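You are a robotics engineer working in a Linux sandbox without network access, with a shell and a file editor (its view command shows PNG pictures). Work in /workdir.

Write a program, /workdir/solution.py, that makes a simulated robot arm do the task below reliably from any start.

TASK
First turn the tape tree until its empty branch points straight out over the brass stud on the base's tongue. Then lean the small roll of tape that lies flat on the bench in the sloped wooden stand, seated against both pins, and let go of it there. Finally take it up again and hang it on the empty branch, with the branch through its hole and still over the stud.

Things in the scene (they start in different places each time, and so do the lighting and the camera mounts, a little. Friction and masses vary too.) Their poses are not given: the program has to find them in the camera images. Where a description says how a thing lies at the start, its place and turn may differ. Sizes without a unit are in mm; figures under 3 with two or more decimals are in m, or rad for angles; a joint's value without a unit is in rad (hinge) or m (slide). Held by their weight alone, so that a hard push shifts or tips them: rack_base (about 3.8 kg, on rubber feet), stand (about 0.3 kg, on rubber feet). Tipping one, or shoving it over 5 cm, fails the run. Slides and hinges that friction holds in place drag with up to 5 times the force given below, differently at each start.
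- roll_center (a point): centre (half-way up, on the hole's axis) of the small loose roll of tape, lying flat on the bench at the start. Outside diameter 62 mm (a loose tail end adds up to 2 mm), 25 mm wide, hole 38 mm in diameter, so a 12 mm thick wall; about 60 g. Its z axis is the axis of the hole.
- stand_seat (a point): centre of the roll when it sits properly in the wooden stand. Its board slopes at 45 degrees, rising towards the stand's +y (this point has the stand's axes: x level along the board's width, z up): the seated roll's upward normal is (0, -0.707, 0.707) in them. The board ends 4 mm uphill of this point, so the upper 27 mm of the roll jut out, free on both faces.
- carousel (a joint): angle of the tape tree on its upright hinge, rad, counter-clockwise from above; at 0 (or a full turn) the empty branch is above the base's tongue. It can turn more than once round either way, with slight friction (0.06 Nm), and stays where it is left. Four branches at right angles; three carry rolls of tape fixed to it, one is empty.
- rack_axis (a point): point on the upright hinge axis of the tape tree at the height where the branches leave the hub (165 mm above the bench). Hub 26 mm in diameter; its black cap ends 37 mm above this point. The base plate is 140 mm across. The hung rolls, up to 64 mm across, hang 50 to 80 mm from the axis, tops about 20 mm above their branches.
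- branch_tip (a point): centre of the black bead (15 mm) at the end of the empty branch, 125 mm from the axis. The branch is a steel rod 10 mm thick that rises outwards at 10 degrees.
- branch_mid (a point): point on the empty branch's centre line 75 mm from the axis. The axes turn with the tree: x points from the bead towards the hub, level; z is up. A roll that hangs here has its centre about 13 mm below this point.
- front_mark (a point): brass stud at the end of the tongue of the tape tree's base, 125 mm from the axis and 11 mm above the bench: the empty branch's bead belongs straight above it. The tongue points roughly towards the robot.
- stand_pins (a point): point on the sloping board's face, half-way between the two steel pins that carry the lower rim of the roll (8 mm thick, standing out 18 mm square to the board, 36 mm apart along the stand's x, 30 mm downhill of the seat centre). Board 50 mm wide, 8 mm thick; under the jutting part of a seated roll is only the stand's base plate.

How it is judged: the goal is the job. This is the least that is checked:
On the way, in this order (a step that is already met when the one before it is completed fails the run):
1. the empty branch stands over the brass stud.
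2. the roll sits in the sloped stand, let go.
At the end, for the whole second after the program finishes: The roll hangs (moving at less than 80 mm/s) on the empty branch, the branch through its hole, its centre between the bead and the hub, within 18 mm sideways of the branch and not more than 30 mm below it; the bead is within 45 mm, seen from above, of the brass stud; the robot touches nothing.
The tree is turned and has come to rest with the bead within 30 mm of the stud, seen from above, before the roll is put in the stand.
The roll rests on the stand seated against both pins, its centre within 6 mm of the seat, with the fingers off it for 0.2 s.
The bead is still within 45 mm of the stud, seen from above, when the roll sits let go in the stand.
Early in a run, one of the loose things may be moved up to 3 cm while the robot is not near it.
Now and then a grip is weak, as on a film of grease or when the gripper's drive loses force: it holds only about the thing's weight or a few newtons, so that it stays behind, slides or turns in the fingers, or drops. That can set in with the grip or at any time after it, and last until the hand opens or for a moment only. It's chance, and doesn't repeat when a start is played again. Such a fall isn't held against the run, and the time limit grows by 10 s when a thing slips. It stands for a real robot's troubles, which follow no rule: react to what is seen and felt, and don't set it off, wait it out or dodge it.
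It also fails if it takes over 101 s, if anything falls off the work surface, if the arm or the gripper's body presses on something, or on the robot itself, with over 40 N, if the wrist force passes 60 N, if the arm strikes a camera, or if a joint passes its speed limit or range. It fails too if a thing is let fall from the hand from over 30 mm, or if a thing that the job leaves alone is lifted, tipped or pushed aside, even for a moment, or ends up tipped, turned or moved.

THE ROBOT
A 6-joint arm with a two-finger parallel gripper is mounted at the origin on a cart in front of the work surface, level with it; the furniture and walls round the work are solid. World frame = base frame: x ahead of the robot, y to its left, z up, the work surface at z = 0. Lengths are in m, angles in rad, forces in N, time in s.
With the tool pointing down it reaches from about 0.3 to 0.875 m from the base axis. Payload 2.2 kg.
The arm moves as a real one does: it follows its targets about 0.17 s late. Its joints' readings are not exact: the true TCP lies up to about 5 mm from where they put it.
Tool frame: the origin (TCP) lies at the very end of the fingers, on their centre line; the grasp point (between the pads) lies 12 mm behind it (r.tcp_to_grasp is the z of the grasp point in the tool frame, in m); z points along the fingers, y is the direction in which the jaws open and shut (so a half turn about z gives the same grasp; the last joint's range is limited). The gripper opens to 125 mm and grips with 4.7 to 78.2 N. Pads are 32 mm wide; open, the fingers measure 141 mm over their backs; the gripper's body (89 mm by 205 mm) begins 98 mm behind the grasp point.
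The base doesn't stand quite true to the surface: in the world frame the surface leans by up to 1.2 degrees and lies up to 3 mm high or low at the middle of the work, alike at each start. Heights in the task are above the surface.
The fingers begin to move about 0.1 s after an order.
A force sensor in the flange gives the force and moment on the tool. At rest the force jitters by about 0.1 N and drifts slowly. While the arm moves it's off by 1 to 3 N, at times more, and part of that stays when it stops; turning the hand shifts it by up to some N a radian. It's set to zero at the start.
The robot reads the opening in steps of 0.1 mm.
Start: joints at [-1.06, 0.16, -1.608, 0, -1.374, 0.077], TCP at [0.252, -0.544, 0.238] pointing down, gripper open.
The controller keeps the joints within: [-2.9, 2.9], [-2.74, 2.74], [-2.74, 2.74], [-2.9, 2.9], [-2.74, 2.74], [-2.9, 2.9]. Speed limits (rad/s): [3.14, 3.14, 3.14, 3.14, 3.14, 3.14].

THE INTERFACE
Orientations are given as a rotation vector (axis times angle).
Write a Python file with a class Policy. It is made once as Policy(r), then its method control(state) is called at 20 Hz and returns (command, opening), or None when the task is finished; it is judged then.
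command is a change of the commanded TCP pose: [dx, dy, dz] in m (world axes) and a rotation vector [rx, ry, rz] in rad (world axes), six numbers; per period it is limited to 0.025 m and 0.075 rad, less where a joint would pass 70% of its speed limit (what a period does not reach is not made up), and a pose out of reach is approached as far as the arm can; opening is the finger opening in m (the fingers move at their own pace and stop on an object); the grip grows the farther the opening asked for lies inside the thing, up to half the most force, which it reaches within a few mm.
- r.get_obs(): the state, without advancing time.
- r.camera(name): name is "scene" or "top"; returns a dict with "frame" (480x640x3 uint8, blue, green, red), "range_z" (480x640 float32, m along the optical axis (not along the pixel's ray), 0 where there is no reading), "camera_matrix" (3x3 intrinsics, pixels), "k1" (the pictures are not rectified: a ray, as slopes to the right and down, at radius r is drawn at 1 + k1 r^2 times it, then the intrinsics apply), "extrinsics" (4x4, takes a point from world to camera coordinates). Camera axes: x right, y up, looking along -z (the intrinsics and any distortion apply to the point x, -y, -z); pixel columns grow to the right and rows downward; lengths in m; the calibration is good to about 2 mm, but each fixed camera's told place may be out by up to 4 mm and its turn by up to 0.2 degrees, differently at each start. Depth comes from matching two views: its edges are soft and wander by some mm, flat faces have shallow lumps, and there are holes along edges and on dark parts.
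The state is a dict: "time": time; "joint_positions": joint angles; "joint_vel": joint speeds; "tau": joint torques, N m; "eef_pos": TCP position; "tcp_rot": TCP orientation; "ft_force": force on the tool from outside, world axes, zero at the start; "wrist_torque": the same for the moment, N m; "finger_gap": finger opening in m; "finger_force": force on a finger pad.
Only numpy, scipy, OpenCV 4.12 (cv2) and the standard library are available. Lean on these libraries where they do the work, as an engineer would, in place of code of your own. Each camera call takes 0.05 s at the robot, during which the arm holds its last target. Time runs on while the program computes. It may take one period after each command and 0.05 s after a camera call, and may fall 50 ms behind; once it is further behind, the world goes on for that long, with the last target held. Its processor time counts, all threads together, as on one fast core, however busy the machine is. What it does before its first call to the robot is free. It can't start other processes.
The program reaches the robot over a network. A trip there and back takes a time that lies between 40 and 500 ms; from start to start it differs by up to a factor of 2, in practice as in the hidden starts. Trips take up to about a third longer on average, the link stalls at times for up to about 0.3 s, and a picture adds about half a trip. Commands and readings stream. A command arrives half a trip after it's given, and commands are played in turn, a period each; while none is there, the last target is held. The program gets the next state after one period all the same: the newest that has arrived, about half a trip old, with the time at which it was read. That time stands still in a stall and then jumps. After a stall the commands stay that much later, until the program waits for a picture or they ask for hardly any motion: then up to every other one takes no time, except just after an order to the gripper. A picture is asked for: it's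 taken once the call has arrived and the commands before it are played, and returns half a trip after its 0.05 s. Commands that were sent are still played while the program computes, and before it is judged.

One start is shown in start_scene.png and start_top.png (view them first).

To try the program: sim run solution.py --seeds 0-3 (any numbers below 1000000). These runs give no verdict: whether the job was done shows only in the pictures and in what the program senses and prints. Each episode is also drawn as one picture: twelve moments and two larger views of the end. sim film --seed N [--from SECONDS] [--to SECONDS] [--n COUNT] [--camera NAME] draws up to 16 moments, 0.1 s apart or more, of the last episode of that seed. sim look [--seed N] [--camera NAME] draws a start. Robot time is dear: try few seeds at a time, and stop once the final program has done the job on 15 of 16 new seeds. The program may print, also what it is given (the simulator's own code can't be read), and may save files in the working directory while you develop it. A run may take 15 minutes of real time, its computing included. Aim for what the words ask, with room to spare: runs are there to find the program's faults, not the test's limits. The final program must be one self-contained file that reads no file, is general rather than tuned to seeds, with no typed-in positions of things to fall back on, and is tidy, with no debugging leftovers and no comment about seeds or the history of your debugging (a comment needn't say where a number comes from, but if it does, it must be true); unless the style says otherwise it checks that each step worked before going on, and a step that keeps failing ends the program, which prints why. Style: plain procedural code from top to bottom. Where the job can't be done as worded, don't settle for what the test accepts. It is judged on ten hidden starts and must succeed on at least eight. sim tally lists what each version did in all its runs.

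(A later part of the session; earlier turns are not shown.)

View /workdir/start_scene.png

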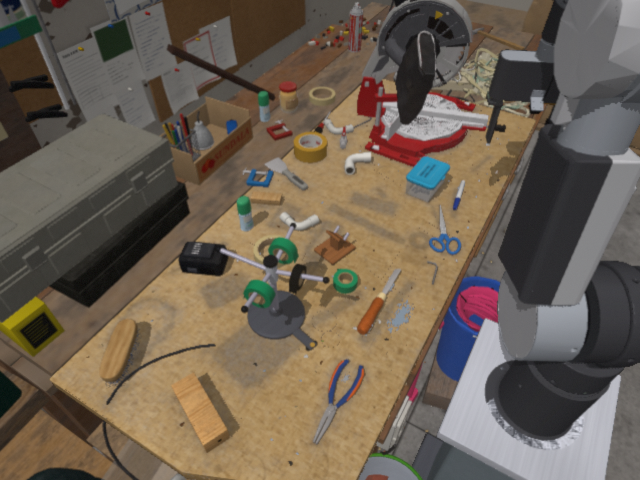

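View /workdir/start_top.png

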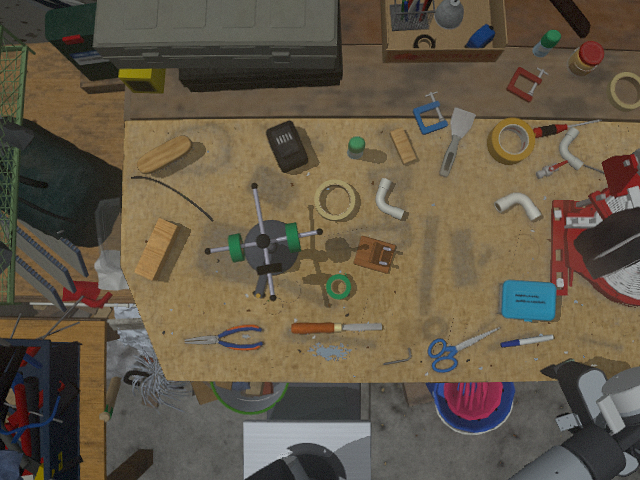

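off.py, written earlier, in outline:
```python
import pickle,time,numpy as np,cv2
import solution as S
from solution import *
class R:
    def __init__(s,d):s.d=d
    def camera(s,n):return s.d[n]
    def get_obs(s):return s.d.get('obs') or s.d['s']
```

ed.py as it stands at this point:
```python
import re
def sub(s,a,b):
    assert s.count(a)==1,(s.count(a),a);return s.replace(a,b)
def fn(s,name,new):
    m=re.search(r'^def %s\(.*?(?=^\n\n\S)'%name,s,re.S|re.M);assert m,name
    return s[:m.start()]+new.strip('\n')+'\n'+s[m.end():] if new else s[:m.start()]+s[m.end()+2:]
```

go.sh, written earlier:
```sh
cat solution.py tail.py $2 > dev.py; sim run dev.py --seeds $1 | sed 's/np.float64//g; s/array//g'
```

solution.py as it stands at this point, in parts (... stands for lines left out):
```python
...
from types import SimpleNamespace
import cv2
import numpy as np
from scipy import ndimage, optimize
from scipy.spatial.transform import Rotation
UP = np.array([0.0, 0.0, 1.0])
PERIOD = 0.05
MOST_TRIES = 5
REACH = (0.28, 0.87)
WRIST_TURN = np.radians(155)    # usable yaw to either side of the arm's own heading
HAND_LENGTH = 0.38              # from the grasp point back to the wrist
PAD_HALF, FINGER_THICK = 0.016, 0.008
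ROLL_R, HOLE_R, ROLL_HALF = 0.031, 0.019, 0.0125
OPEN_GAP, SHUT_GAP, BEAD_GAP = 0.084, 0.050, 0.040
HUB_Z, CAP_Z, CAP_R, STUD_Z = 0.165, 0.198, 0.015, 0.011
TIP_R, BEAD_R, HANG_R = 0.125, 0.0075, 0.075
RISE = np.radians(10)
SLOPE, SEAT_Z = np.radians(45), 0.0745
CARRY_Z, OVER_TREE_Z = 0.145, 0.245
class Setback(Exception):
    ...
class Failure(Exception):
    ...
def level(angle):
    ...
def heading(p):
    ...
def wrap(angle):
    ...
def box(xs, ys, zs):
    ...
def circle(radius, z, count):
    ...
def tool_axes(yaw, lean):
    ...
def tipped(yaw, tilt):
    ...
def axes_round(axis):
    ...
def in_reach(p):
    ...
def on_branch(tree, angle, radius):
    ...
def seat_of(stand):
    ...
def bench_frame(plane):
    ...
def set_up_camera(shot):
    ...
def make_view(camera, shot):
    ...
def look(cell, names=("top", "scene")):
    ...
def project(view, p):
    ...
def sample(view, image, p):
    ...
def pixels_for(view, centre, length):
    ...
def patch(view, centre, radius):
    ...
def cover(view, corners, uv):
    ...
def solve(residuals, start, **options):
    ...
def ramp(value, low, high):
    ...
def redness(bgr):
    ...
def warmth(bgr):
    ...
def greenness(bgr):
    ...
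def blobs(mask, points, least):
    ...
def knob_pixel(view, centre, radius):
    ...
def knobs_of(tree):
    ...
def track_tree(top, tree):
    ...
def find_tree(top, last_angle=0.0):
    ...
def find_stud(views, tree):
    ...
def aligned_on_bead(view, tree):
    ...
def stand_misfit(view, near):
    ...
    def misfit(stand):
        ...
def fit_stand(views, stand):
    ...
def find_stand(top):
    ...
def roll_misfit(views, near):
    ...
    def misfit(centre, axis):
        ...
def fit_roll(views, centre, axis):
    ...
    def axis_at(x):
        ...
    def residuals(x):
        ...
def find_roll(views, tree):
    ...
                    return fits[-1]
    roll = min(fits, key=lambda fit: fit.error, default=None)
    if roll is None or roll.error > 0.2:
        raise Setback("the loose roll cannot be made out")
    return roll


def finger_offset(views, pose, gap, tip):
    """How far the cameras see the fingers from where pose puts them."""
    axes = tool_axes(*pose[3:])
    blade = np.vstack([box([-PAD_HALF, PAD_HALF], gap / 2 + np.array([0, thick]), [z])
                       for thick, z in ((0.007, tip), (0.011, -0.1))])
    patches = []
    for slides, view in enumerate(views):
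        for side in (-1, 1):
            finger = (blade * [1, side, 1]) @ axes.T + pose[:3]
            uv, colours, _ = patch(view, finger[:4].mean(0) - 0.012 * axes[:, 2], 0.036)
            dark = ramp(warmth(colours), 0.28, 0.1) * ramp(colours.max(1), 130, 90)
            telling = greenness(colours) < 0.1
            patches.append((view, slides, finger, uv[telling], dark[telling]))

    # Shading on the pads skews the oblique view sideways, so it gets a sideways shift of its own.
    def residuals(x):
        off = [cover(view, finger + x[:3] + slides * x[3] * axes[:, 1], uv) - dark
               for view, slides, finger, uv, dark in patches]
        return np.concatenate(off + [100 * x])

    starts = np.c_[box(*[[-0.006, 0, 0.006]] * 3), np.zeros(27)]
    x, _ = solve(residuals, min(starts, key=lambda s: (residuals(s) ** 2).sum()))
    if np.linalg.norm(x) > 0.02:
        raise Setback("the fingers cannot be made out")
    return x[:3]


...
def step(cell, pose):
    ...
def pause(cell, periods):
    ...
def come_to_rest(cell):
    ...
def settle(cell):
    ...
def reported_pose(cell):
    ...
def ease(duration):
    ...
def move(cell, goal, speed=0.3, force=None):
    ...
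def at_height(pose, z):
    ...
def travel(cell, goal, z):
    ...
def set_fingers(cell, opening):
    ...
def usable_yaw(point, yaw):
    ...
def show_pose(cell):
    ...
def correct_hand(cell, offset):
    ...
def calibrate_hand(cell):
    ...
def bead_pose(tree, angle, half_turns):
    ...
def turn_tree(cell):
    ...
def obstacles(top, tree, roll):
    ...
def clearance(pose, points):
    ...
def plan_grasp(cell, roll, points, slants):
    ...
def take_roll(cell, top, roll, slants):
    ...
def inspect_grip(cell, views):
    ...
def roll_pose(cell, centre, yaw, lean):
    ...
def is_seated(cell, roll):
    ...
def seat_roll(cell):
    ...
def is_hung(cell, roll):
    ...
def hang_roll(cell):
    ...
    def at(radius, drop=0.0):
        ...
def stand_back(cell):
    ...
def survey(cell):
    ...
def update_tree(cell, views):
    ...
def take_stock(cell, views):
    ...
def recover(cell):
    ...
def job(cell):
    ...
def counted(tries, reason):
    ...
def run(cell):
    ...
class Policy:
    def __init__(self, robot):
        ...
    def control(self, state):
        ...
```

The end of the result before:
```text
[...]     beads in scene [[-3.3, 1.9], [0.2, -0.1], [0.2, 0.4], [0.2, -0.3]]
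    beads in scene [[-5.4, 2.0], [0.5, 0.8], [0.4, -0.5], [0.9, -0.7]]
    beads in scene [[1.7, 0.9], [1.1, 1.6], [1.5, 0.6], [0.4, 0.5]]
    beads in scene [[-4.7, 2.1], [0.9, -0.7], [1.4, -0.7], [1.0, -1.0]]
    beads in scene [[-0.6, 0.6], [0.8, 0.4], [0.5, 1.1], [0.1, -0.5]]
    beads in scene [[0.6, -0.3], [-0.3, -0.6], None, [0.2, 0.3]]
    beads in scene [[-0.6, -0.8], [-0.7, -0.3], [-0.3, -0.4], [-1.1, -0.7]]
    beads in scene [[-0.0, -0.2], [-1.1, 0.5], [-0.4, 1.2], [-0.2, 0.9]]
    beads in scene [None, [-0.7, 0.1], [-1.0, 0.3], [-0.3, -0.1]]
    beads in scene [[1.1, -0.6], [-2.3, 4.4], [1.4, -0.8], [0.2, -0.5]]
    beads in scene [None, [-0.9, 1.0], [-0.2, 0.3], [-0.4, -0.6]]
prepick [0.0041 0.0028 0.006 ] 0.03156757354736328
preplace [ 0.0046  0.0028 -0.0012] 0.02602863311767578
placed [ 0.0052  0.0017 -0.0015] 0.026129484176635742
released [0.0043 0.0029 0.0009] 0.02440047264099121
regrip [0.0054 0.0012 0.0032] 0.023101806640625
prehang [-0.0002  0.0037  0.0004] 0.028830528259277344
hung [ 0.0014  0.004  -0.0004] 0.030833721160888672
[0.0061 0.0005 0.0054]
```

```bash
cd /workdir; bash go.sh 0-1
```

```text
seed 0: ran (77.78 s, 0.56 s of it while the program computed)
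  peaks (forces smoothed over 0.04 s; joint_speed as a share of its limit): {'wrist_N': 4.46, 'joint_speed': 0.7}
  printed:
      0.0 track_tree (([582.4, 115.3,  70.9]), 'err mm', (154.6))
      5.3 correct_hand [5.1 1.9 2.4]
      5.3 track_tree (([592. , 128.5,  70.9]), 'err mm', (-201.4))
     10.7 track_tree (([592.2, 128.1,  70.9]), 'err mm', (-201.4))
     16.6 track_tree (([592. , 128.3, 162.3]), 'err mm', (-2.0))
     16.6 take_stock (([540.5, -59.3,  12.5]), ([  0.,   0., 100.]), (0.043), 'stand', ([ 547.9, -183.4,  127.2]), 'vs seat', ([ 29.2,  69.1, 116.9]), 'vs branch', ([ -83. , -194.5,  165.7]))
     16.6 plan_grasp (([541.6, -61.1,  20.2, -60. , -15. ]), 'room', 25)
     21.7 set_fingers (61.3, 39.1, ([-1. ,  0.5,  2.4]))
     26.7 correct_hand [ 5.   2.  -1.8]
     26.7 correct_hand [ 5.   1.9 -1.8]
     26.7 inspect_grip (([ 0.3, -0. ,  4. ]), (15.8))
     30.5 set_fingers (84.0, 0.0, ([ -1.6, -11.9,  -2.4]))
     31.8 track_tree (([591.8, 128.7, 162.2]), 'err mm', (-2.2))
     31.8 take_stock (([ 547.2, -182.8,   73.3]), ([ 37., -50.,  78.]), (0.042), 'stand', ([ 547.8, -183.3,  127.1]), 'vs seat', ([-0.3, -0.1,  1.4]), 'vs branch', ([-127.7, -310.2,  105. ]))
     31.8 plan_grasp (([ 547.6, -183.4,   67.3,  126.1,   -6.7]), 'room', 10)
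     36.1 set_fingers (61.4, 28.7, ([ -1.7, -12.9,   1.1]))
     39.2 track_tree (([591.8, 128.7, 162.2]), 'err mm', (-2.2))
     39.2 aligned_on_bead [-0.5  1.9]
     39.2 correct_hand [ 5.5  0.1 -1.7]
     39.2 correct_hand [ 6.3  0.1 -1.7]
     39.2 inspect_grip (([ 0.8,  0. , -5.7]), (44.6))
    Setback at 43.4 s: the arm did not reach its target.
    Setback at 47.0 s: the arm did not reach its target.
     48.3 correct_hand [ 4.9  2.3 -1.8]
     48.3 correct_hand [ 4.5  2.1 -1.8]
     48.3 inspect_grip (([-0.4, -0. , -6.8]), (44.3))
     52.8 set_fingers (84.0, 0.0, ([ -1. , -12.9,  -0.8]))
     54.3 track_tree (([591.8, 128.7, 162.2]), 'err mm', (-2.2))
     54.3 take_stock (([ 547.3, -182.8,   73.2]), ([ 36., -50.,  79.]), (0.04), 'stand', ([ 547.7, -183.5,  126.9]), 'vs seat', ([-0.3,  0.1,  1.5]), 'vs branch', ([-127.7, -310.2,  105. ]))
     54.3 plan_grasp (([ 548.8, -185. ,   67.9,  126. ,  -26.7]), 'room', 4)
     58.8 set_fingers (61.4, 39.1, ([ -1.9, -12.1,   2.9]))
     62.1 track_tree (([591.8, 128.6, 162.2]), 'err mm', (-2.2))
     62.1 aligned_on_bead [-0.6  2. ]
     62.1 correct_hand [ 5.2  0.3 -1.5]
     62.1 correct_hand [ 6.   0.3 -1.5]
     62.1 inspect_grip (([ 0.6,  0. , -5.3]), (62.8))
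     71.3 set_fingers (94.0, 0.0, ([-5.5, -1.1, -1.6]))
     75.9 track_tree (([591.8, 128.7, 162.3]), 'err mm', (-2.2))
     75.9 take_stock (([524.4, 150.6, 164.3]), ([ 94., -28., -18.]), (0.077), 'stand', ([ 547.9, -183.3,  127.2]), 'vs seat', ([261.7, 183. , 134.7]), 'vs branch', ([-4.2,  0.4, 13.9]))
    Done: the roll hangs on the branch, over the stud.
    log 1 qmax [1.06, 0.92, 2.61, 0.68, 1.74, 2.69]
seed 1: ran (87.0 s, 0.48 s of it while the program computed)
  peaks (forces smoothed over 0.04 s; joint_speed as a share of its limit): {'wrist_N': 33.49, 'joint_speed': 0.7}
  printed:
      0.0 track_tree (([563.6, 206.6,  63.5]), 'err mm', (138.6))
      5.5 correct_hand [0.2 7.6 5.4]
      5.5 track_tree (([554.8, 187.9, 333.6]), 'err mm', (301.5))
     10.0 track_tree (([554.1, 188.8, 334.1]), 'err mm', (302.4))
     17.1 track_tree (([554.9, 188.1, 195.7]), 'err mm', (0.4))
     17.1 take_stock (([549.3, -93.7,  12.5]), ([  0.,   0., 100.]), (0.055), 'stand', ([ 524.8, -364.3,   98.5]), 'vs seat', ([142.8,  64.3, 230.5]), 'vs branch', ([   6.4, -269.9,  165.7]))
     17.1 plan_grasp (([548.7, -91.7,  20.2, 105. , -15. ]), 'room', 41)
     24.5 set_fingers (61.0, 43.6, ([-4.7,  8.1,  3.9]))
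     28.2 correct_hand [1.1 7.9 3.1]
     28.2 correct_hand [0.9 7.8 3.1]
     28.2 inspect_grip (([-3. , -0. , 11.7]), (15.4))
     31.9 set_fingers (84.0, 0.0, ([-4.6,  5.4,  1.7]))
     33.2 track_tree (([554.8, 188.2, 195.6]), 'err mm', (0.3))
     33.2 take_stock (([ 524.7, -363.7,   73.2]), ([ 10., -63.,  77.]), (0.042), 'stand', ([ 524.7, -364.7,   98.6]), 'vs seat', ([-0.2,  0.2,  1.6]), 'vs branch', ([ 102.5, -523.4,  105. ]))
     33.2 plan_grasp (([ 525. , -365.3,   67.4,   99. ,  -15.7]), 'room', 13)
     37.5 set_fingers (60.6, 39.1, ([-3.4,  8.9, -0.8]))
     41.2 track_tree (([554.8, 188.2, 195.6]), 'err mm', (0.3))
     41.2 aligned_on_bead [-0.1  0.6]
     41.2 correct_hand [0.4 3.5 0.3]
     41.2 correct_hand [0.4 3.5 0.3]
     41.2 inspect_grip (([ -1.5,   0. , -11. ]), (52.8))
    Setback at 45.0 s: the arm did not reach its target.
     48.7 correct_hand [0.9 6.1 2.3]
     48.7 correct_hand [0.7 6.1 2.3]
     48.7 inspect_grip (([-4.8, -0. , -8.8]), (51.6))
     54.3 set_fingers (84.0, 0.0, ([-4.3,  8.2, -0.5]))
     55.8 track_tree (([554.8, 188.2, 195.6]), 'err mm', (0.3))
     55.8 take_stock (([ 524.5, -363.7,   73.1]), ([  9., -63.,  77.]), (0.041), 'stand', ([ 524.4, -364.7,   98.2]), 'vs seat', ([-0.3,  0.2,  1.6]), 'vs branch', ([ 102.7, -523.4,  105.1]))
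     55.8 plan_grasp (([ 524.6, -364.3,   67.2,   98.2,   -5.7]), 'room', 3)
     60.2 set_fingers (60.6, 39.1, ([-4.1,  7.9, -0.4]))
     63.8 track_tree (([554.8, 188.1, 195.6]), 'err mm', (0.3))
     63.8 aligned_on_bead [-0.1  0.6]
     63.8 correct_hand [0.3 3.6 1.1]
     63.8 correct_hand [0.3 3.6 1.1]
     63.8 inspect_grip (([-2.7, -0. , -9.5]), (42.1))
    Setback at 63.8 s: the roll has turned in the fingers.
     67.2 correct_hand [0.8 6.5 2.4]
     67.2 correct_hand [1.  6.5 2.4]
     67.2 inspect_grip (([-8.3,  0. , -6.1]), (44.0))
    Setback at 71.6 s: the hand met something in its way.
     73.7 correct_hand [1.2 6.4 3. ]
     73.7 correct_hand [1.2 6.4 3. ]
     73.7 inspect_grip (([-8.7, -0. , -5.9]), (43.7))
    Setback at 78.1 s: the hand met something in its way.
     80.3 correct_hand [1.4 6.6 3.4]
     80.3 correct_hand [1.1 6.6 3.4]
     80.3 inspect_grip (([-9.5, -0. , -5.6]), (44.2))
    Setback at 84.7 s: the hand met something in its way.
    Giving up: the roll does not seat in the stand.
    log 2 qmax [1.06, 0.88, 2.59, 0.66, 1.76, 2.53]
seed 0 drawn, picture: /workdir/pics/film_16_0.png
seed 1 drawn, picture: /workdir/pics/film_16_1.png
2 run
```

```bash
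cd /workdir; cat > ov.py <<'E'
from off import *
import sys
def views_of(k):
    L,P=pickle.load(open(f'logs/{k}.pkl','rb'));c=mk({'top':P[0][1],'scene':P[1][1],'obs':L[0]});out=[]
    for i in range(3,len(P)-1):
        if P[i][0]=='top' and P[i+1][0]=='scene':
            s=SimpleNamespace(**P[i][2],cameras=c.cameras,robot=R({'top':P[i][1],'scene':P[i+1][1]}));out.append(s)
    return L,out
def draw(V,r,half=32,f=6):
    row=[]
    for v in V:
        u,w=project(v,r.centre).astype(int);im=v.image[w-half:w+half,u-half:u+half]
        for a in(im,np.dstack([greenness(im)*255]*3)):
            a=cv2.resize(a.astype(np.uint8),None,fx=f,fy=f,interpolation=cv2.INTER_NEAREST);F=axes_round(r.axis)*np.sign((v.pose[:3,3]-r.centre)@r.axis)
            for p in(np.vstack([circle(ROLL_R,z,40) for z in(-.0125,.0125)]),circle(HOLE_R,.0125,40)):
                cv2.polylines(a,[cv2.convexHull(((project(v,p@F.T+r.centre)-[u-half,w-half])*f+f//2).astype(np.int32))],True,(0,0,255))
            row.append(a)
    return np.hstack(row)
def roll_of(s,V):
    if s.holding: return fit_roll(V,s.pose[:3]+tool_axes(*s.pose[3:])@s.grip,tipped(s.pose[3],s.pose[4]+s.slant))
    return find_roll(V,s.tree)
if __name__=='__main__':
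    L,O=views_of(int(sys.argv[1]));rows=[]
    for s in O:
        if any(abs(s.state['time']-float(t))<.3 for t in sys.argv[2:]):
            V=look(s);r=roll_of(s,V);print(s.state['time'],r);rows.append(draw(V,r))
    cv2.imwrite('pics/T.png',np.vstack(rows))
E
OMP_NUM_THREADS=1 python3 ov.py 2 28.2 33.2 41.2 67.2 73.7
cat > tl.py <<'E'
import pickle,sys,numpy as np
np.set_printoptions(suppress=True,precision=1,linewidth=170)
L,P=pickle.load(open(f'logs/{sys.argv[1]}.pkl','rb'))
for l in [l for l in L if float(sys.argv[2])<l['time']<float(sys.argv[3])][::int(sys.argv[4])]:
    print('%.2f'%l['time'],l['pose']*[1e3,1e3,1e3,57.3,57.3],(l['eef_pos']-l['cp'])*1e3,abs(l['joint_vel']).max().round(3),l['ft_force'],round(l['finger_gap']*1e3,1),round(l['finger_force'],1))
E
python3 tl.py 2 0 25 5
```

View /workdir/pics/T.png

```text
28.175 namespace(centre=array([ 0.5261, -0.3676,  0.1303]), axis=array([ 0.0868, -0.7064,  0.7024]), error=np.float64(0.05254648059796976))
33.2167 namespace(centre=array([ 0.5247, -0.3637,  0.0732]), axis=array([ 0.099 , -0.6255,  0.7739]), error=np.float64(0.041707660865029084))
41.1583 namespace(centre=array([0.4141, 0.0058, 0.1954]), axis=array([ 0.005 , -0.9988, -0.0483]), error=np.float64(0.05178630286813536))
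67.2167 namespace(centre=array([ 0.5256, -0.3649,  0.1301]), axis=array([ 0.1432, -0.9507,  0.275 ]), error=np.float64(0.07332695906651104))
73.675 namespace(centre=array([ 0.5248, -0.365 ,  0.1347]), axis=array([ 0.1538, -0.9475,  0.2802]), error=np.float64(0.07448282248469165))
0.90 [ 257.1 -542.9  253.2  -64.9   -0.7] [-0.7 -0.4  0.2] 0.002 [-0.2 -0.1 -0.1] 125.0 0.0
1.15 [ 273.8 -531.8  246.5  -55.2    1.2] [-17.6 -11.    7.2] 0.12 [-0.8  0.3 -1. ] 113.9 0.0
1.40 [ 302.2 -512.8  235.   -38.8    4.5] [-36.8 -25.5  17.8] 0.629 [ 0.7  0.4 -0.1] 84.3 0.0
1.65 [ 330.8 -493.8  223.5  -22.3    7.7] [-41.3 -28.4  19.9] 0.985 [-0.1  2.9  0. ] 84.0 0.0
1.90 [ 359.3 -474.7  211.9   -5.7   11. ] [-41.7 -28.9  20.3] 1.141 [1.7 2.9 1.6] 84.0 0.0
2.14 [ 387.8 -455.7  200.4   10.8   14.3] [-42.8 -30.1  20.7] 1.233 [1.  5.6 0.1] 84.0 0.0
2.39 [ 416.4 -436.7  188.8   27.3   17.6] [-43.1 -30.2  19.9] 1.26 [1.2 5.2 1.4] 84.0 0.0
2.64 [ 444.9 -417.6  177.3   43.8   20.8] [-42.6 -31.3  19.8] 1.202 [0.4 5.8 1.9] 84.0 0.0
2.89 [ 473.5 -398.6  165.8   60.3   24.1] [-41.9 -32.   19.4] 1.075 [-1.9  6.6  1.7] 84.0 0.0
3.14 [ 502.  -379.6  154.2   76.8   27.4] [-41.1 -32.3  18.8] 0.932 [-2.3  6.1  1.7] 84.0 0.0
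3.39 [ 523.  -365.5  145.7   89.    29.8] [-32.5 -26.8  15.4] 0.8 [-2.4  5.   1.4] 84.0 0.0
3.64 [ 524.8 -364.3  143.7   90.    30. ] [-8.9 -9.5  5.8] 0.451 [-1.6  5.5 -0.1] 84.0 0.0
3.88 [ 524.8 -364.3  125.8   90.    30. ] [-1.7 -2.6 21.3] 0.077 [-3.4  5.4  1.9] 84.0 0.0
4.14 [ 524.8 -364.3  124.5   90.    30. ] [-0.4 -2.6 13.4] 0.082 [-3.2  6.   2.3] 84.0 0.0
4.40 [ 524.8 -364.3  124.5   90.    30. ] [-0.5 -1.5  5. ] 0.012 [-4.   5.6  1.8] 84.0 0.0
4.63 [ 524.8 -364.3  124.5   90.    30. ] [-0.4 -1.4  4.5] 0.004 [-3.5  5.7  1.5] 84.0 0.0
4.89 [ 524.8 -364.3  124.5   90.    30. ] [-0.5 -1.3  4.1] 0.005 [-3.7  5.8  1.9] 84.0 0.0
5.14 [ 524.8 -364.3  124.5   90.    30. ] [-0.5 -1.3  4.1] 0.003 [-3.6  5.2  2.1] 84.0 0.0
5.39 [ 524.8 -364.3  124.5   90.    30. ] [-0.4 -1.6  3.1] 0.063 [-4.   4.8  2.1] 84.0 0.0
6.69 [ 525.  -356.8  133.5   90.    30. ] [ 0.  -0.  -3.7] 0.004 [-3.8  5.7  2.2] 84.0 0.0
6.93 [ 525.  -356.8  175.9   90.    30. ] [  0.8  -0.1 -45.5] 0.022 [-3.8  5.7  1. ] 62.8 0.0
7.18 [ 525.  -356.8  229.9   90.    30. ] [  0.3   0.7 -73.9] 0.261 [-4.7  6.  -0.5] 40.1 0.0
7.43 [ 525.  -356.8  245.    90.    30. ] [  1.5  -0.4 -34.8] 0.29 [-3.2  5.8  2.3] 40.0 0.0
7.68 [ 530.5 -337.8  245.    92.5   28.8] [ -4.2 -18.4  -4.2] 0.074 [-3.3  4.8  2.7] 40.0 0.0
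7.92 [ 550.  -270.5  245.   101.2   24.7] [-24.1 -81.2  -0.6] 0.163 [-6.   3.   2.3] 40.0 0.0
8.19 [ 570.9 -198.5  245.   110.6   20.3] [-27.3 -96.7   0.7] 0.571 [-4.   6.8  0.4] 40.0 0.0
8.43 [ 591.7 -126.6  245.   119.9   15.9] [ -28.9 -102.     1.5] 0.624 [-3.9  5.3  1.8] 40.0 0.0
8.68 [612.5 -54.7 245.  129.3  11.5] [ -29.7 -102.     1.6] 0.635 [-5.3  5.4 -0.4] 40.0 0.0
8.93 [633.4  17.2 245.  138.6   7.1] [ -30.6 -102.2    1.5] 0.632 [-6.4  5.9 -0.3] 40.0 0.0
9.18 [654.2  89.  245.  148.    2.7] [ -30.6 -100.1    1.4] 0.602 [-5.4  5.8  1.1] 40.0 0.0
9.43 [666.3 131.  245.  153.4   0.1] [-23.4 -70.8   1.1] 0.559 [-6.4  5.5  1.2] 40.0 0.0
9.68 [666.7 132.3 245.  153.6  -0. ] [ -8.3 -14.4   0.8] 0.273 [-5.9  6.3 -0.5] 40.0 0.0
9.93 [666.7 132.3 245.  153.6  -0. ] [-1.5 -1.9  0.2] 0.024 [-6.6  4.9 -0.2] 40.0 0.0
10.46 [666.7 132.3 242.1 153.6  -0. ] [-0.1 -0.3  2.8] 0.003 [-6.6  4.6  0.1] 40.0 0.0
10.70 [666.7 132.3 225.  153.6  -0. ] [ 0.6  0.2 19.6] 0.043 [-6.9  4.3  0.4] 40.0 0.0
10.95 [666.7 132.3 205.  153.6  -0. ] [ 0.2  0.2 27.7] 0.116 [-6.5  5.2  1.1] 40.0 0.0
11.20 [666.7 132.3 187.9 153.6  -0. ] [-0.4  0.1 25.1] 0.138 [-7.   4.5  0.6] 40.0 0.0
11.46 [666.7 132.3 185.  153.6   0. ] [-0.4  0.2  8.5] 0.102 [-6.5  4.5 -0. ] 40.0 0.0
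11.71 [661.7 123.2 185.  148.8   0. ] [5.  9.3 1.1] 0.02 [-6.7  4.2 -0.3] 40.0 0.0
11.95 [647.1 103.7 185.  137.6   0. ] [16.8 25.4 -0.8] 0.363 [-6.   5.   0.3] 40.0 0.0
12.20 [628.6  87.  185.  126.2   0. ] [25.1 25.9 -0.2] 0.662 [-5.5  8.2 -0.6] 40.0 1.0
12.45 [607.1  74.4 185.  114.8   0. ] [29.6 20.6 -0.1] 0.718 [-4.3  8.4 -1.8] 40.0 1.0
12.71 [583.6  66.3 185.  103.4   0. ] [32.4 14.   0.4] 0.749 [-4.2  7.8 -0.8] 40.0 1.1
12.96 [559.   63.  185.   91.9   0. ] [34.6  7.3  0.8] 0.775 [-2.3  9.7 -1.2] 40.0 1.1
13.20 [534.2  64.6 185.   80.5   0. ] [36.4  0.4  1.3] 0.808 [-2.3  9.6 -1.1] 40.0 1.1
13.46 [510.2  71.2 185.   69.1   0. ] [35.4 -7.8  1.9] 0.857 [-0.9  8.3 -1.3] 40.0 1.0
13.69 [488.   82.3 185.   57.7   0. ] [ 35.  -14.9   2. ] 0.891 [ 0.6  7.9 -2.9] 40.0 1.0
13.96 [468.4  97.6 185.   46.3   0. ] [ 30.1 -20.4   2. ] 0.931 [ 0.4  8.2 -1.7] 40.0 1.0
14.20 [452.2 116.5 185.   34.9   0. ] [ 26.8 -26.3   1.9] 0.969 [ 1.8  5.9 -1.1] 40.0 1.1
14.45 [440.1 138.2 185.   23.4   0. ] [ 21.1 -30.6   1.8] 0.997 [ 0.4  6.4 -2.7] 40.0 1.0
14.70 [432.9 160.4 185.   12.7   0. ] [ 14.4 -32.3   1.7] 1.016 [ 2.9  4.3 -2.7] 40.0 1.0
14.96 [431.6 166.8 185.    9.7   0. ] [  5.9 -15.5   1.6] 0.863 [ 2.   3.1 -2.8] 40.0 1.0
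15.20 [431.6 166.8 185.    9.7   0. ] [ 2.2 -3.   1.6] 0.235 [ 3.5  3.6 -0.7] 40.0 0.8
15.46 [431.6 166.7 185.    9.8   0. ] [ 0.7 -1.1  0.6] 0.023 [2.9 3.1 1.6] 40.0 0.9
15.71 [433.5 158.3 185.   13.7   0. ] [-1.8  8.  -0. ] 0.007 [1.9 3.3 1.1] 40.0 0.8
15.96 [434.3 154.6 185.1  15.5   0. ] [-2.7 10.1 -0.6] 0.348 [0.6 5.6 0.4] 40.0 0.0
16.20 [434.3 154.6 206.6  15.5   0. ] [  0.2   3.1 -21.3] 0.142 [0.4 5.7 0.2] 40.0 0.0
16.45 [434.3 154.6 241.5  15.5   0. ] [ -2.2  -0.1 -50.7] 0.189 [ 1.   5.8 -2.1] 40.0 0.0
16.71 [434.3 154.6 245.   15.5   0. ] [  1.1   0.6 -17. ] 0.242 [1.2 5.8 0.5] 40.0 0.0
16.95 [434.3 154.6 245.   15.5   0. ] [ 0.2  0.1 -2. ] 0.043 [0.7 5.3 0.5] 40.0 0.0
17.92 [437.3 148.1 245.   17.8  -0.4] [-3.   6.5 -0.1] 0.003 [1.6 6.  0. ] 40.0 0.0
18.17 [455.5 109.  245.   32.   -2.8] [-19.6  43.7   0.5] 0.395 [0.2 6.4 0.4] 69.9 0.0
18.42 [476.7  63.4 245.   48.6  -5.6] [-28.3  63.9   0.4] 1.293 [0.5 6.2 0.2] 83.9 0.0
18.67 [497.9  17.8 245.   65.2  -8.3] [-29.2  66.   -0.1] 1.384 [ 0.6  6.7 -0.3] 84.0 0.0
18.93 [519.1 -27.9 245.   81.8 -11.1] [-29.5  64.6  -0.6] 1.313 [-0.8  8.3 -0.1] 84.0 0.0
19.17 [539.9 -72.6 245.   98.1 -13.8] [-31.   65.2  -0.9] 1.263 [-3.2  6.6 -0.4] 84.0 0.0
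19.43 [548.7 -91.6 245.  105.  -15. ] [-16.4  37.2   0.3] 1.189 [-2.   8.  -0.5] 84.0 0.0
19.67 [548.7 -91.7 236.  105.  -15. ] [-3.4  6.7  9.3] 0.439 [-5.7  7.2 -1. ] 84.0 0.0
19.93 [548.7 -91.7 182.6 105.  -15. ] [-0.2  0.8 59.8] 0.133 [-5.1  7.8 -0.9] 84.0 0.0
20.17 [548.7 -91.7 120.2 105.  -15. ] [-0.6  0.4 85.7] 0.402 [-5.1  8.4  0. ] 84.0 0.0
20.42 [548.7 -91.7  74.2 105.  -15. ] [-0.6  0.2 71.8] 0.478 [-4.1  8.7 -2. ] 84.0 0.0
20.67 [548.7 -91.7  70.2 105.  -15. ] [-1.3  0.1 19.4] 0.299 [-5.3  8.  -2.1] 84.0 0.0
20.93 [548.7 -91.7  70.2 105.  -15. ] [0.5 0.1 2.3] 0.037 [-4.7  7.8 -1.1] 84.0 0.0
21.18 [548.7 -91.7  69.3 105.  -15. ] [0.6 0.1 1.8] 0.008 [-4.2  8.  -1.4] 84.0 0.0
21.41 [548.7 -91.7  58.5 105.  -15. ] [ 0.1  0.  11.8] 0.01 [-4.5  7.9 -1. ] 84.0 0.0
21.68 [548.7 -91.7  43.8 105.  -15. ] [-0.   0.  19.3] 0.088 [-4.7  8.  -0.6] 84.0 0.0
21.93 [548.7 -91.7  29.1 105.  -15. ] [-0.4 -0.  19.9] 0.111 [-5.2  7.4 -1.5] 84.0 0.0
22.18 [548.7 -91.7  20.5 105.  -15. ] [-0.2 -0.  14.1] 0.111 [-4.7  8.5 -1.5] 84.0 0.0
22.40 [548.7 -91.7  20.2 105.  -15. ] [-0.3 -0.1  4.1] 0.035 [-8.2 10.9  8.5] 84.0 4.8
22.67 [548.7 -91.7  20.2 105.  -15. ] [-0.1 -0.2  3.8] 0.002 [-15.2  16.8  28.2] 84.0 14.6
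22.92 [548.7 -91.7  20.2 105.  -15. ] [-0.1 -0.2  3.8] 0.004 [-15.8  17.2  29.3] 84.0 15.2
23.18 [548.7 -91.7  20.2 105.  -15. ] [-0.1 -0.2  3.8] 0.002 [-15.9  17.4  29.4] 84.0 15.2
23.42 [548.7 -91.7  20.3 105.  -15. ] [-0.1 -0.2  3.7] 0.003 [-15.8  17.3  29.7] 84.0 15.2
23.67 [548.7 -91.7  24.2 105.  -15. ] [-0.1 -0.2 -0.2] 0.004 [-15.9  17.2  29.4] 84.0 15.2
23.92 [548.7 -91.7  24.2 105.  -15. ] [-0.1 -0.2 -0.1] 0.011 [-12.2  14.2  17. ] 84.0 9.0
24.17 [548.7 -91.7  24.2 105.  -15. ] [-0.1 -0.2  0.1] 0.003 [-9.5 12.4  9.7] 84.0 5.5
24.41 [548.7 -91.7  24.2 105.  -15. ] [ 0.7 -0.6  0.3] 0.03 [-4.5  7.8  3.8] 61.0 43.5
24.67 [548.7 -91.7  29.4 105.  -15. ] [ 1.  -0.6 -4.8] 0.003 [-4.6  7.7  4.2] 61.0 43.6
24.91 [548.7 -91.7  59.8 105.  -15. ] [  1.1  -0.3 -34.8] 0.075 [-3.3  8.  -2.9] 61.0 39.2
```

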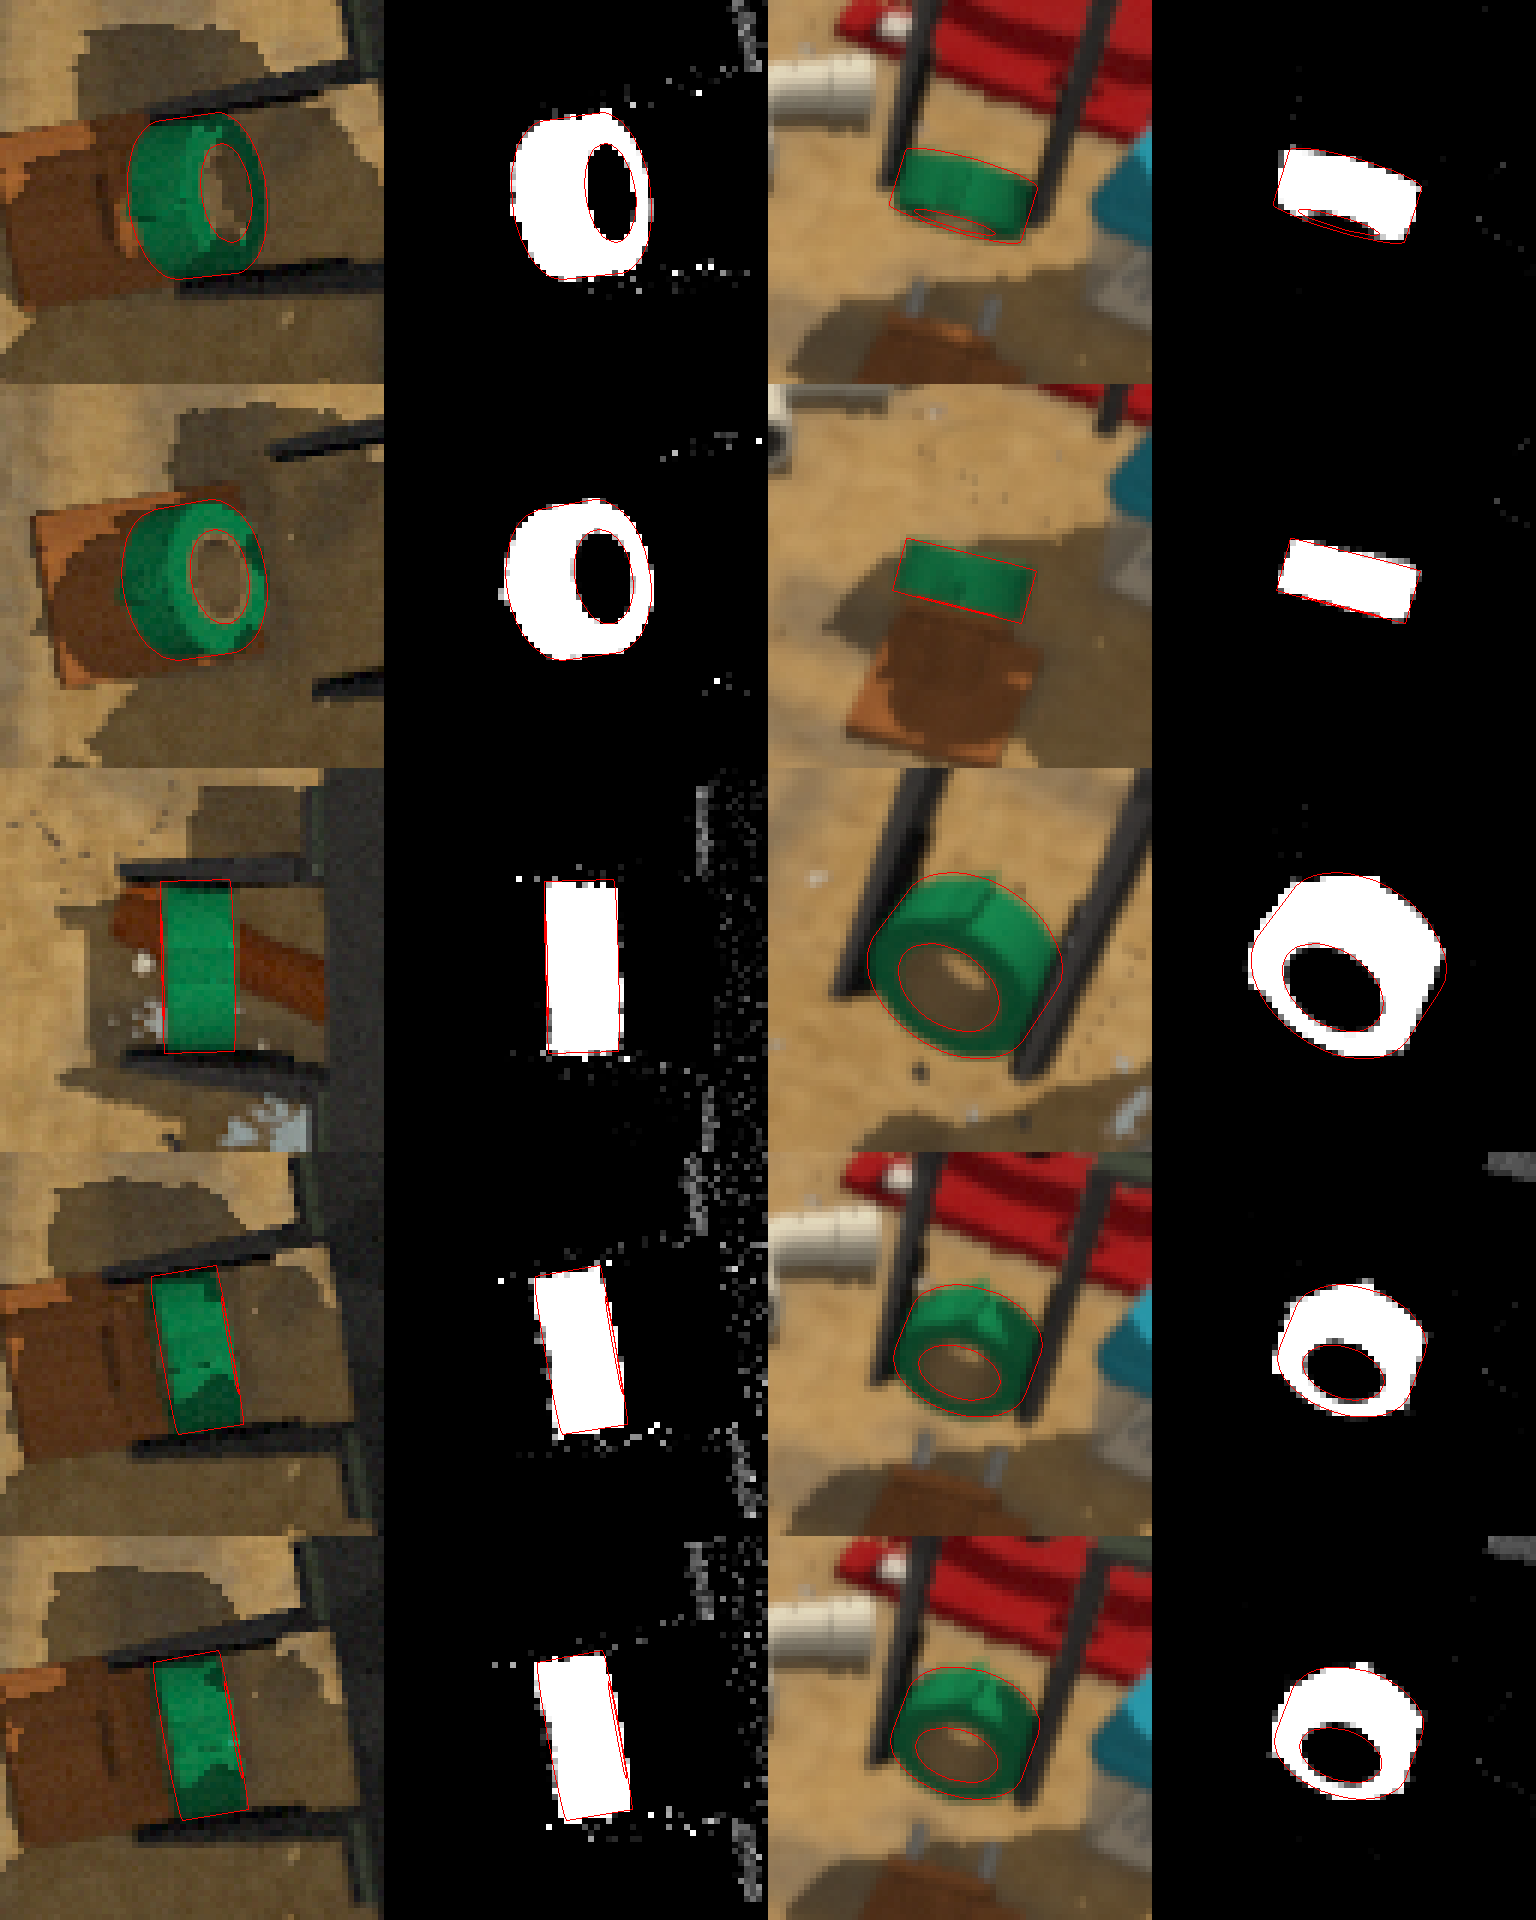

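```bash
cd /workdir; cat > e2.py <<'E'
from ed import *
s=open('solution.py').read()
s=sub(s,'''def finger_offset(''','''def finger_shade(view):
    """How much of each pixel is thin, dark and grey. Shadows keep the bench's warm colour."""
    red = view.image[..., 2]
    behind = cv2.morphologyEx(red, cv2.MORPH_CLOSE, np.ones((15, 15)))
    grey = ramp(warmth(view.image), 0.24, 0.14) * ramp(view.image.max(2), 130, 90)
    grey = cv2.dilate(cv2.medianBlur(grey, 3), np.ones((5, 5)))
    black = cv2.erode(cv2.blur(red, (2, 2)), np.ones((5, 5)))
    return np.clip((behind - red) / np.maximum(behind - black - 8, 15), 0, 1) * grey


def finger_offset(''')
s=sub(s,'''        for side in (-1, 1):
            finger = (blade''','''        shade = finger_shade(view)
        for side in (-1, 1):
            finger = (blade''')
s=sub(s,"dark = ramp(warmth(colours), 0.28, 0.1) * ramp(colours.max(1), 130, 90)","dark = shade[uv[:, 1].astype(int), uv[:, 0].astype(int)]")
open('solution.py','w').write(s)
E
python3 e2.py
cat > of.py <<'E'
from ov import *
def drawf(V,pose,gap,off,half=36,f=5):
    axes=tool_axes(*pose[3:]);row=[]
    for v in V:
        u,w=project(v,pose[:3]).astype(int);sl=np.s_[w-half:w+half,u-half:u+half]
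        for a in (v.image[sl],np.dstack([finger_shade(v)[sl]*255]*3)):
            a=cv2.resize(a.astype(np.uint8),None,fx=f,fy=f,interpolation=cv2.INTER_NEAREST)
            for s in(-1,1):
                p=box([-.016,.016],s*(gap/2+np.array([0,.008])),[-.1,.0115])@axes.T+pose[:3]+off
                cv2.polylines(a,[cv2.convexHull(((project(v,p)-[u-half,w-half])*f+f//2).astype(np.int32))],True,(0,0,255))
            row.append(a)
    return np.hstack(row)
rows=[]
for k in sys.argv[1:]:
    L,O=views_of(int(k));last=-9
    for s in O:
        if s.pose[4]<.4 or s.state['time']-last<1: continue
        last=s.state['time'];V=look(s);gap=s.state['finger_gap'];off=finger_offset(V,s.pose,gap,.0115)
        g=(roll_of(s,V).centre-s.pose[:3]-off)@tool_axes(*s.pose[3:])*1e3 if s.holding else ''
        print(k,round(last,1),((off+s.offset)*1e3).round(1),g)
        if last<45:rows.append(drawf(V,s.pose,gap,off))
cv2.imwrite('pics/T.png',np.vstack(rows[-5:]))
E
OMP_NUM_THREADS=1 python3 of.py 1 2
```

View /workdir/pics/T.png

```text
1 5.3 [5.2 2.7 0.1] 
1 26.7 [ 5.4  2.2 -0. ] [-0.5547 -0.5681  5.5684]
1 31.8 [ 5.1  2.2 -4.4] 
1 39.2 [ 6.   1.5 -1.2] [ 0.7672  0.2608 -7.9635]
1 48.3 [ 5.4  2.  -0.9] [-0.3505 -0.7044 -5.767 ]
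1 54.3 [ 5.5  2.3 -6.9] 
1 62.1 [ 5.7  1.7 -0.9] [ 0.5632  0.2522 -7.6193]
1 75.9 [6.4 4.3 5.2] 
2 5.5 [ 0.3  8.  -0.8] 
2 28.2 [0.8 9.7 0.7] [-3.484  -0.125   8.7304]
2 33.2 [ 0.4  7.9 -1.7] 
2 41.2 [0.7 7.6 2.4] [ -5.6092  -0.3601 -12.6476]
2 48.7 [ 0.4  8.7 -0. ] [ -5.9266  -0.0719 -12.0755]
2 55.8 [ 0.6  9.  -0.4] 
2 63.8 [0.8 7.3 2.1] [ -5.8565  -0.5495 -11.5842]
2 67.2 [0.2 9.3 0.7] [-9.9398  0.3398 -8.9773]
2 73.7 [1.  8.5 0.7] [-9.3616 -0.1509 -8.9242]
2 80.3 [1.  8.2 0.4] [-9.4344 -0.0943 -8.9485]
```

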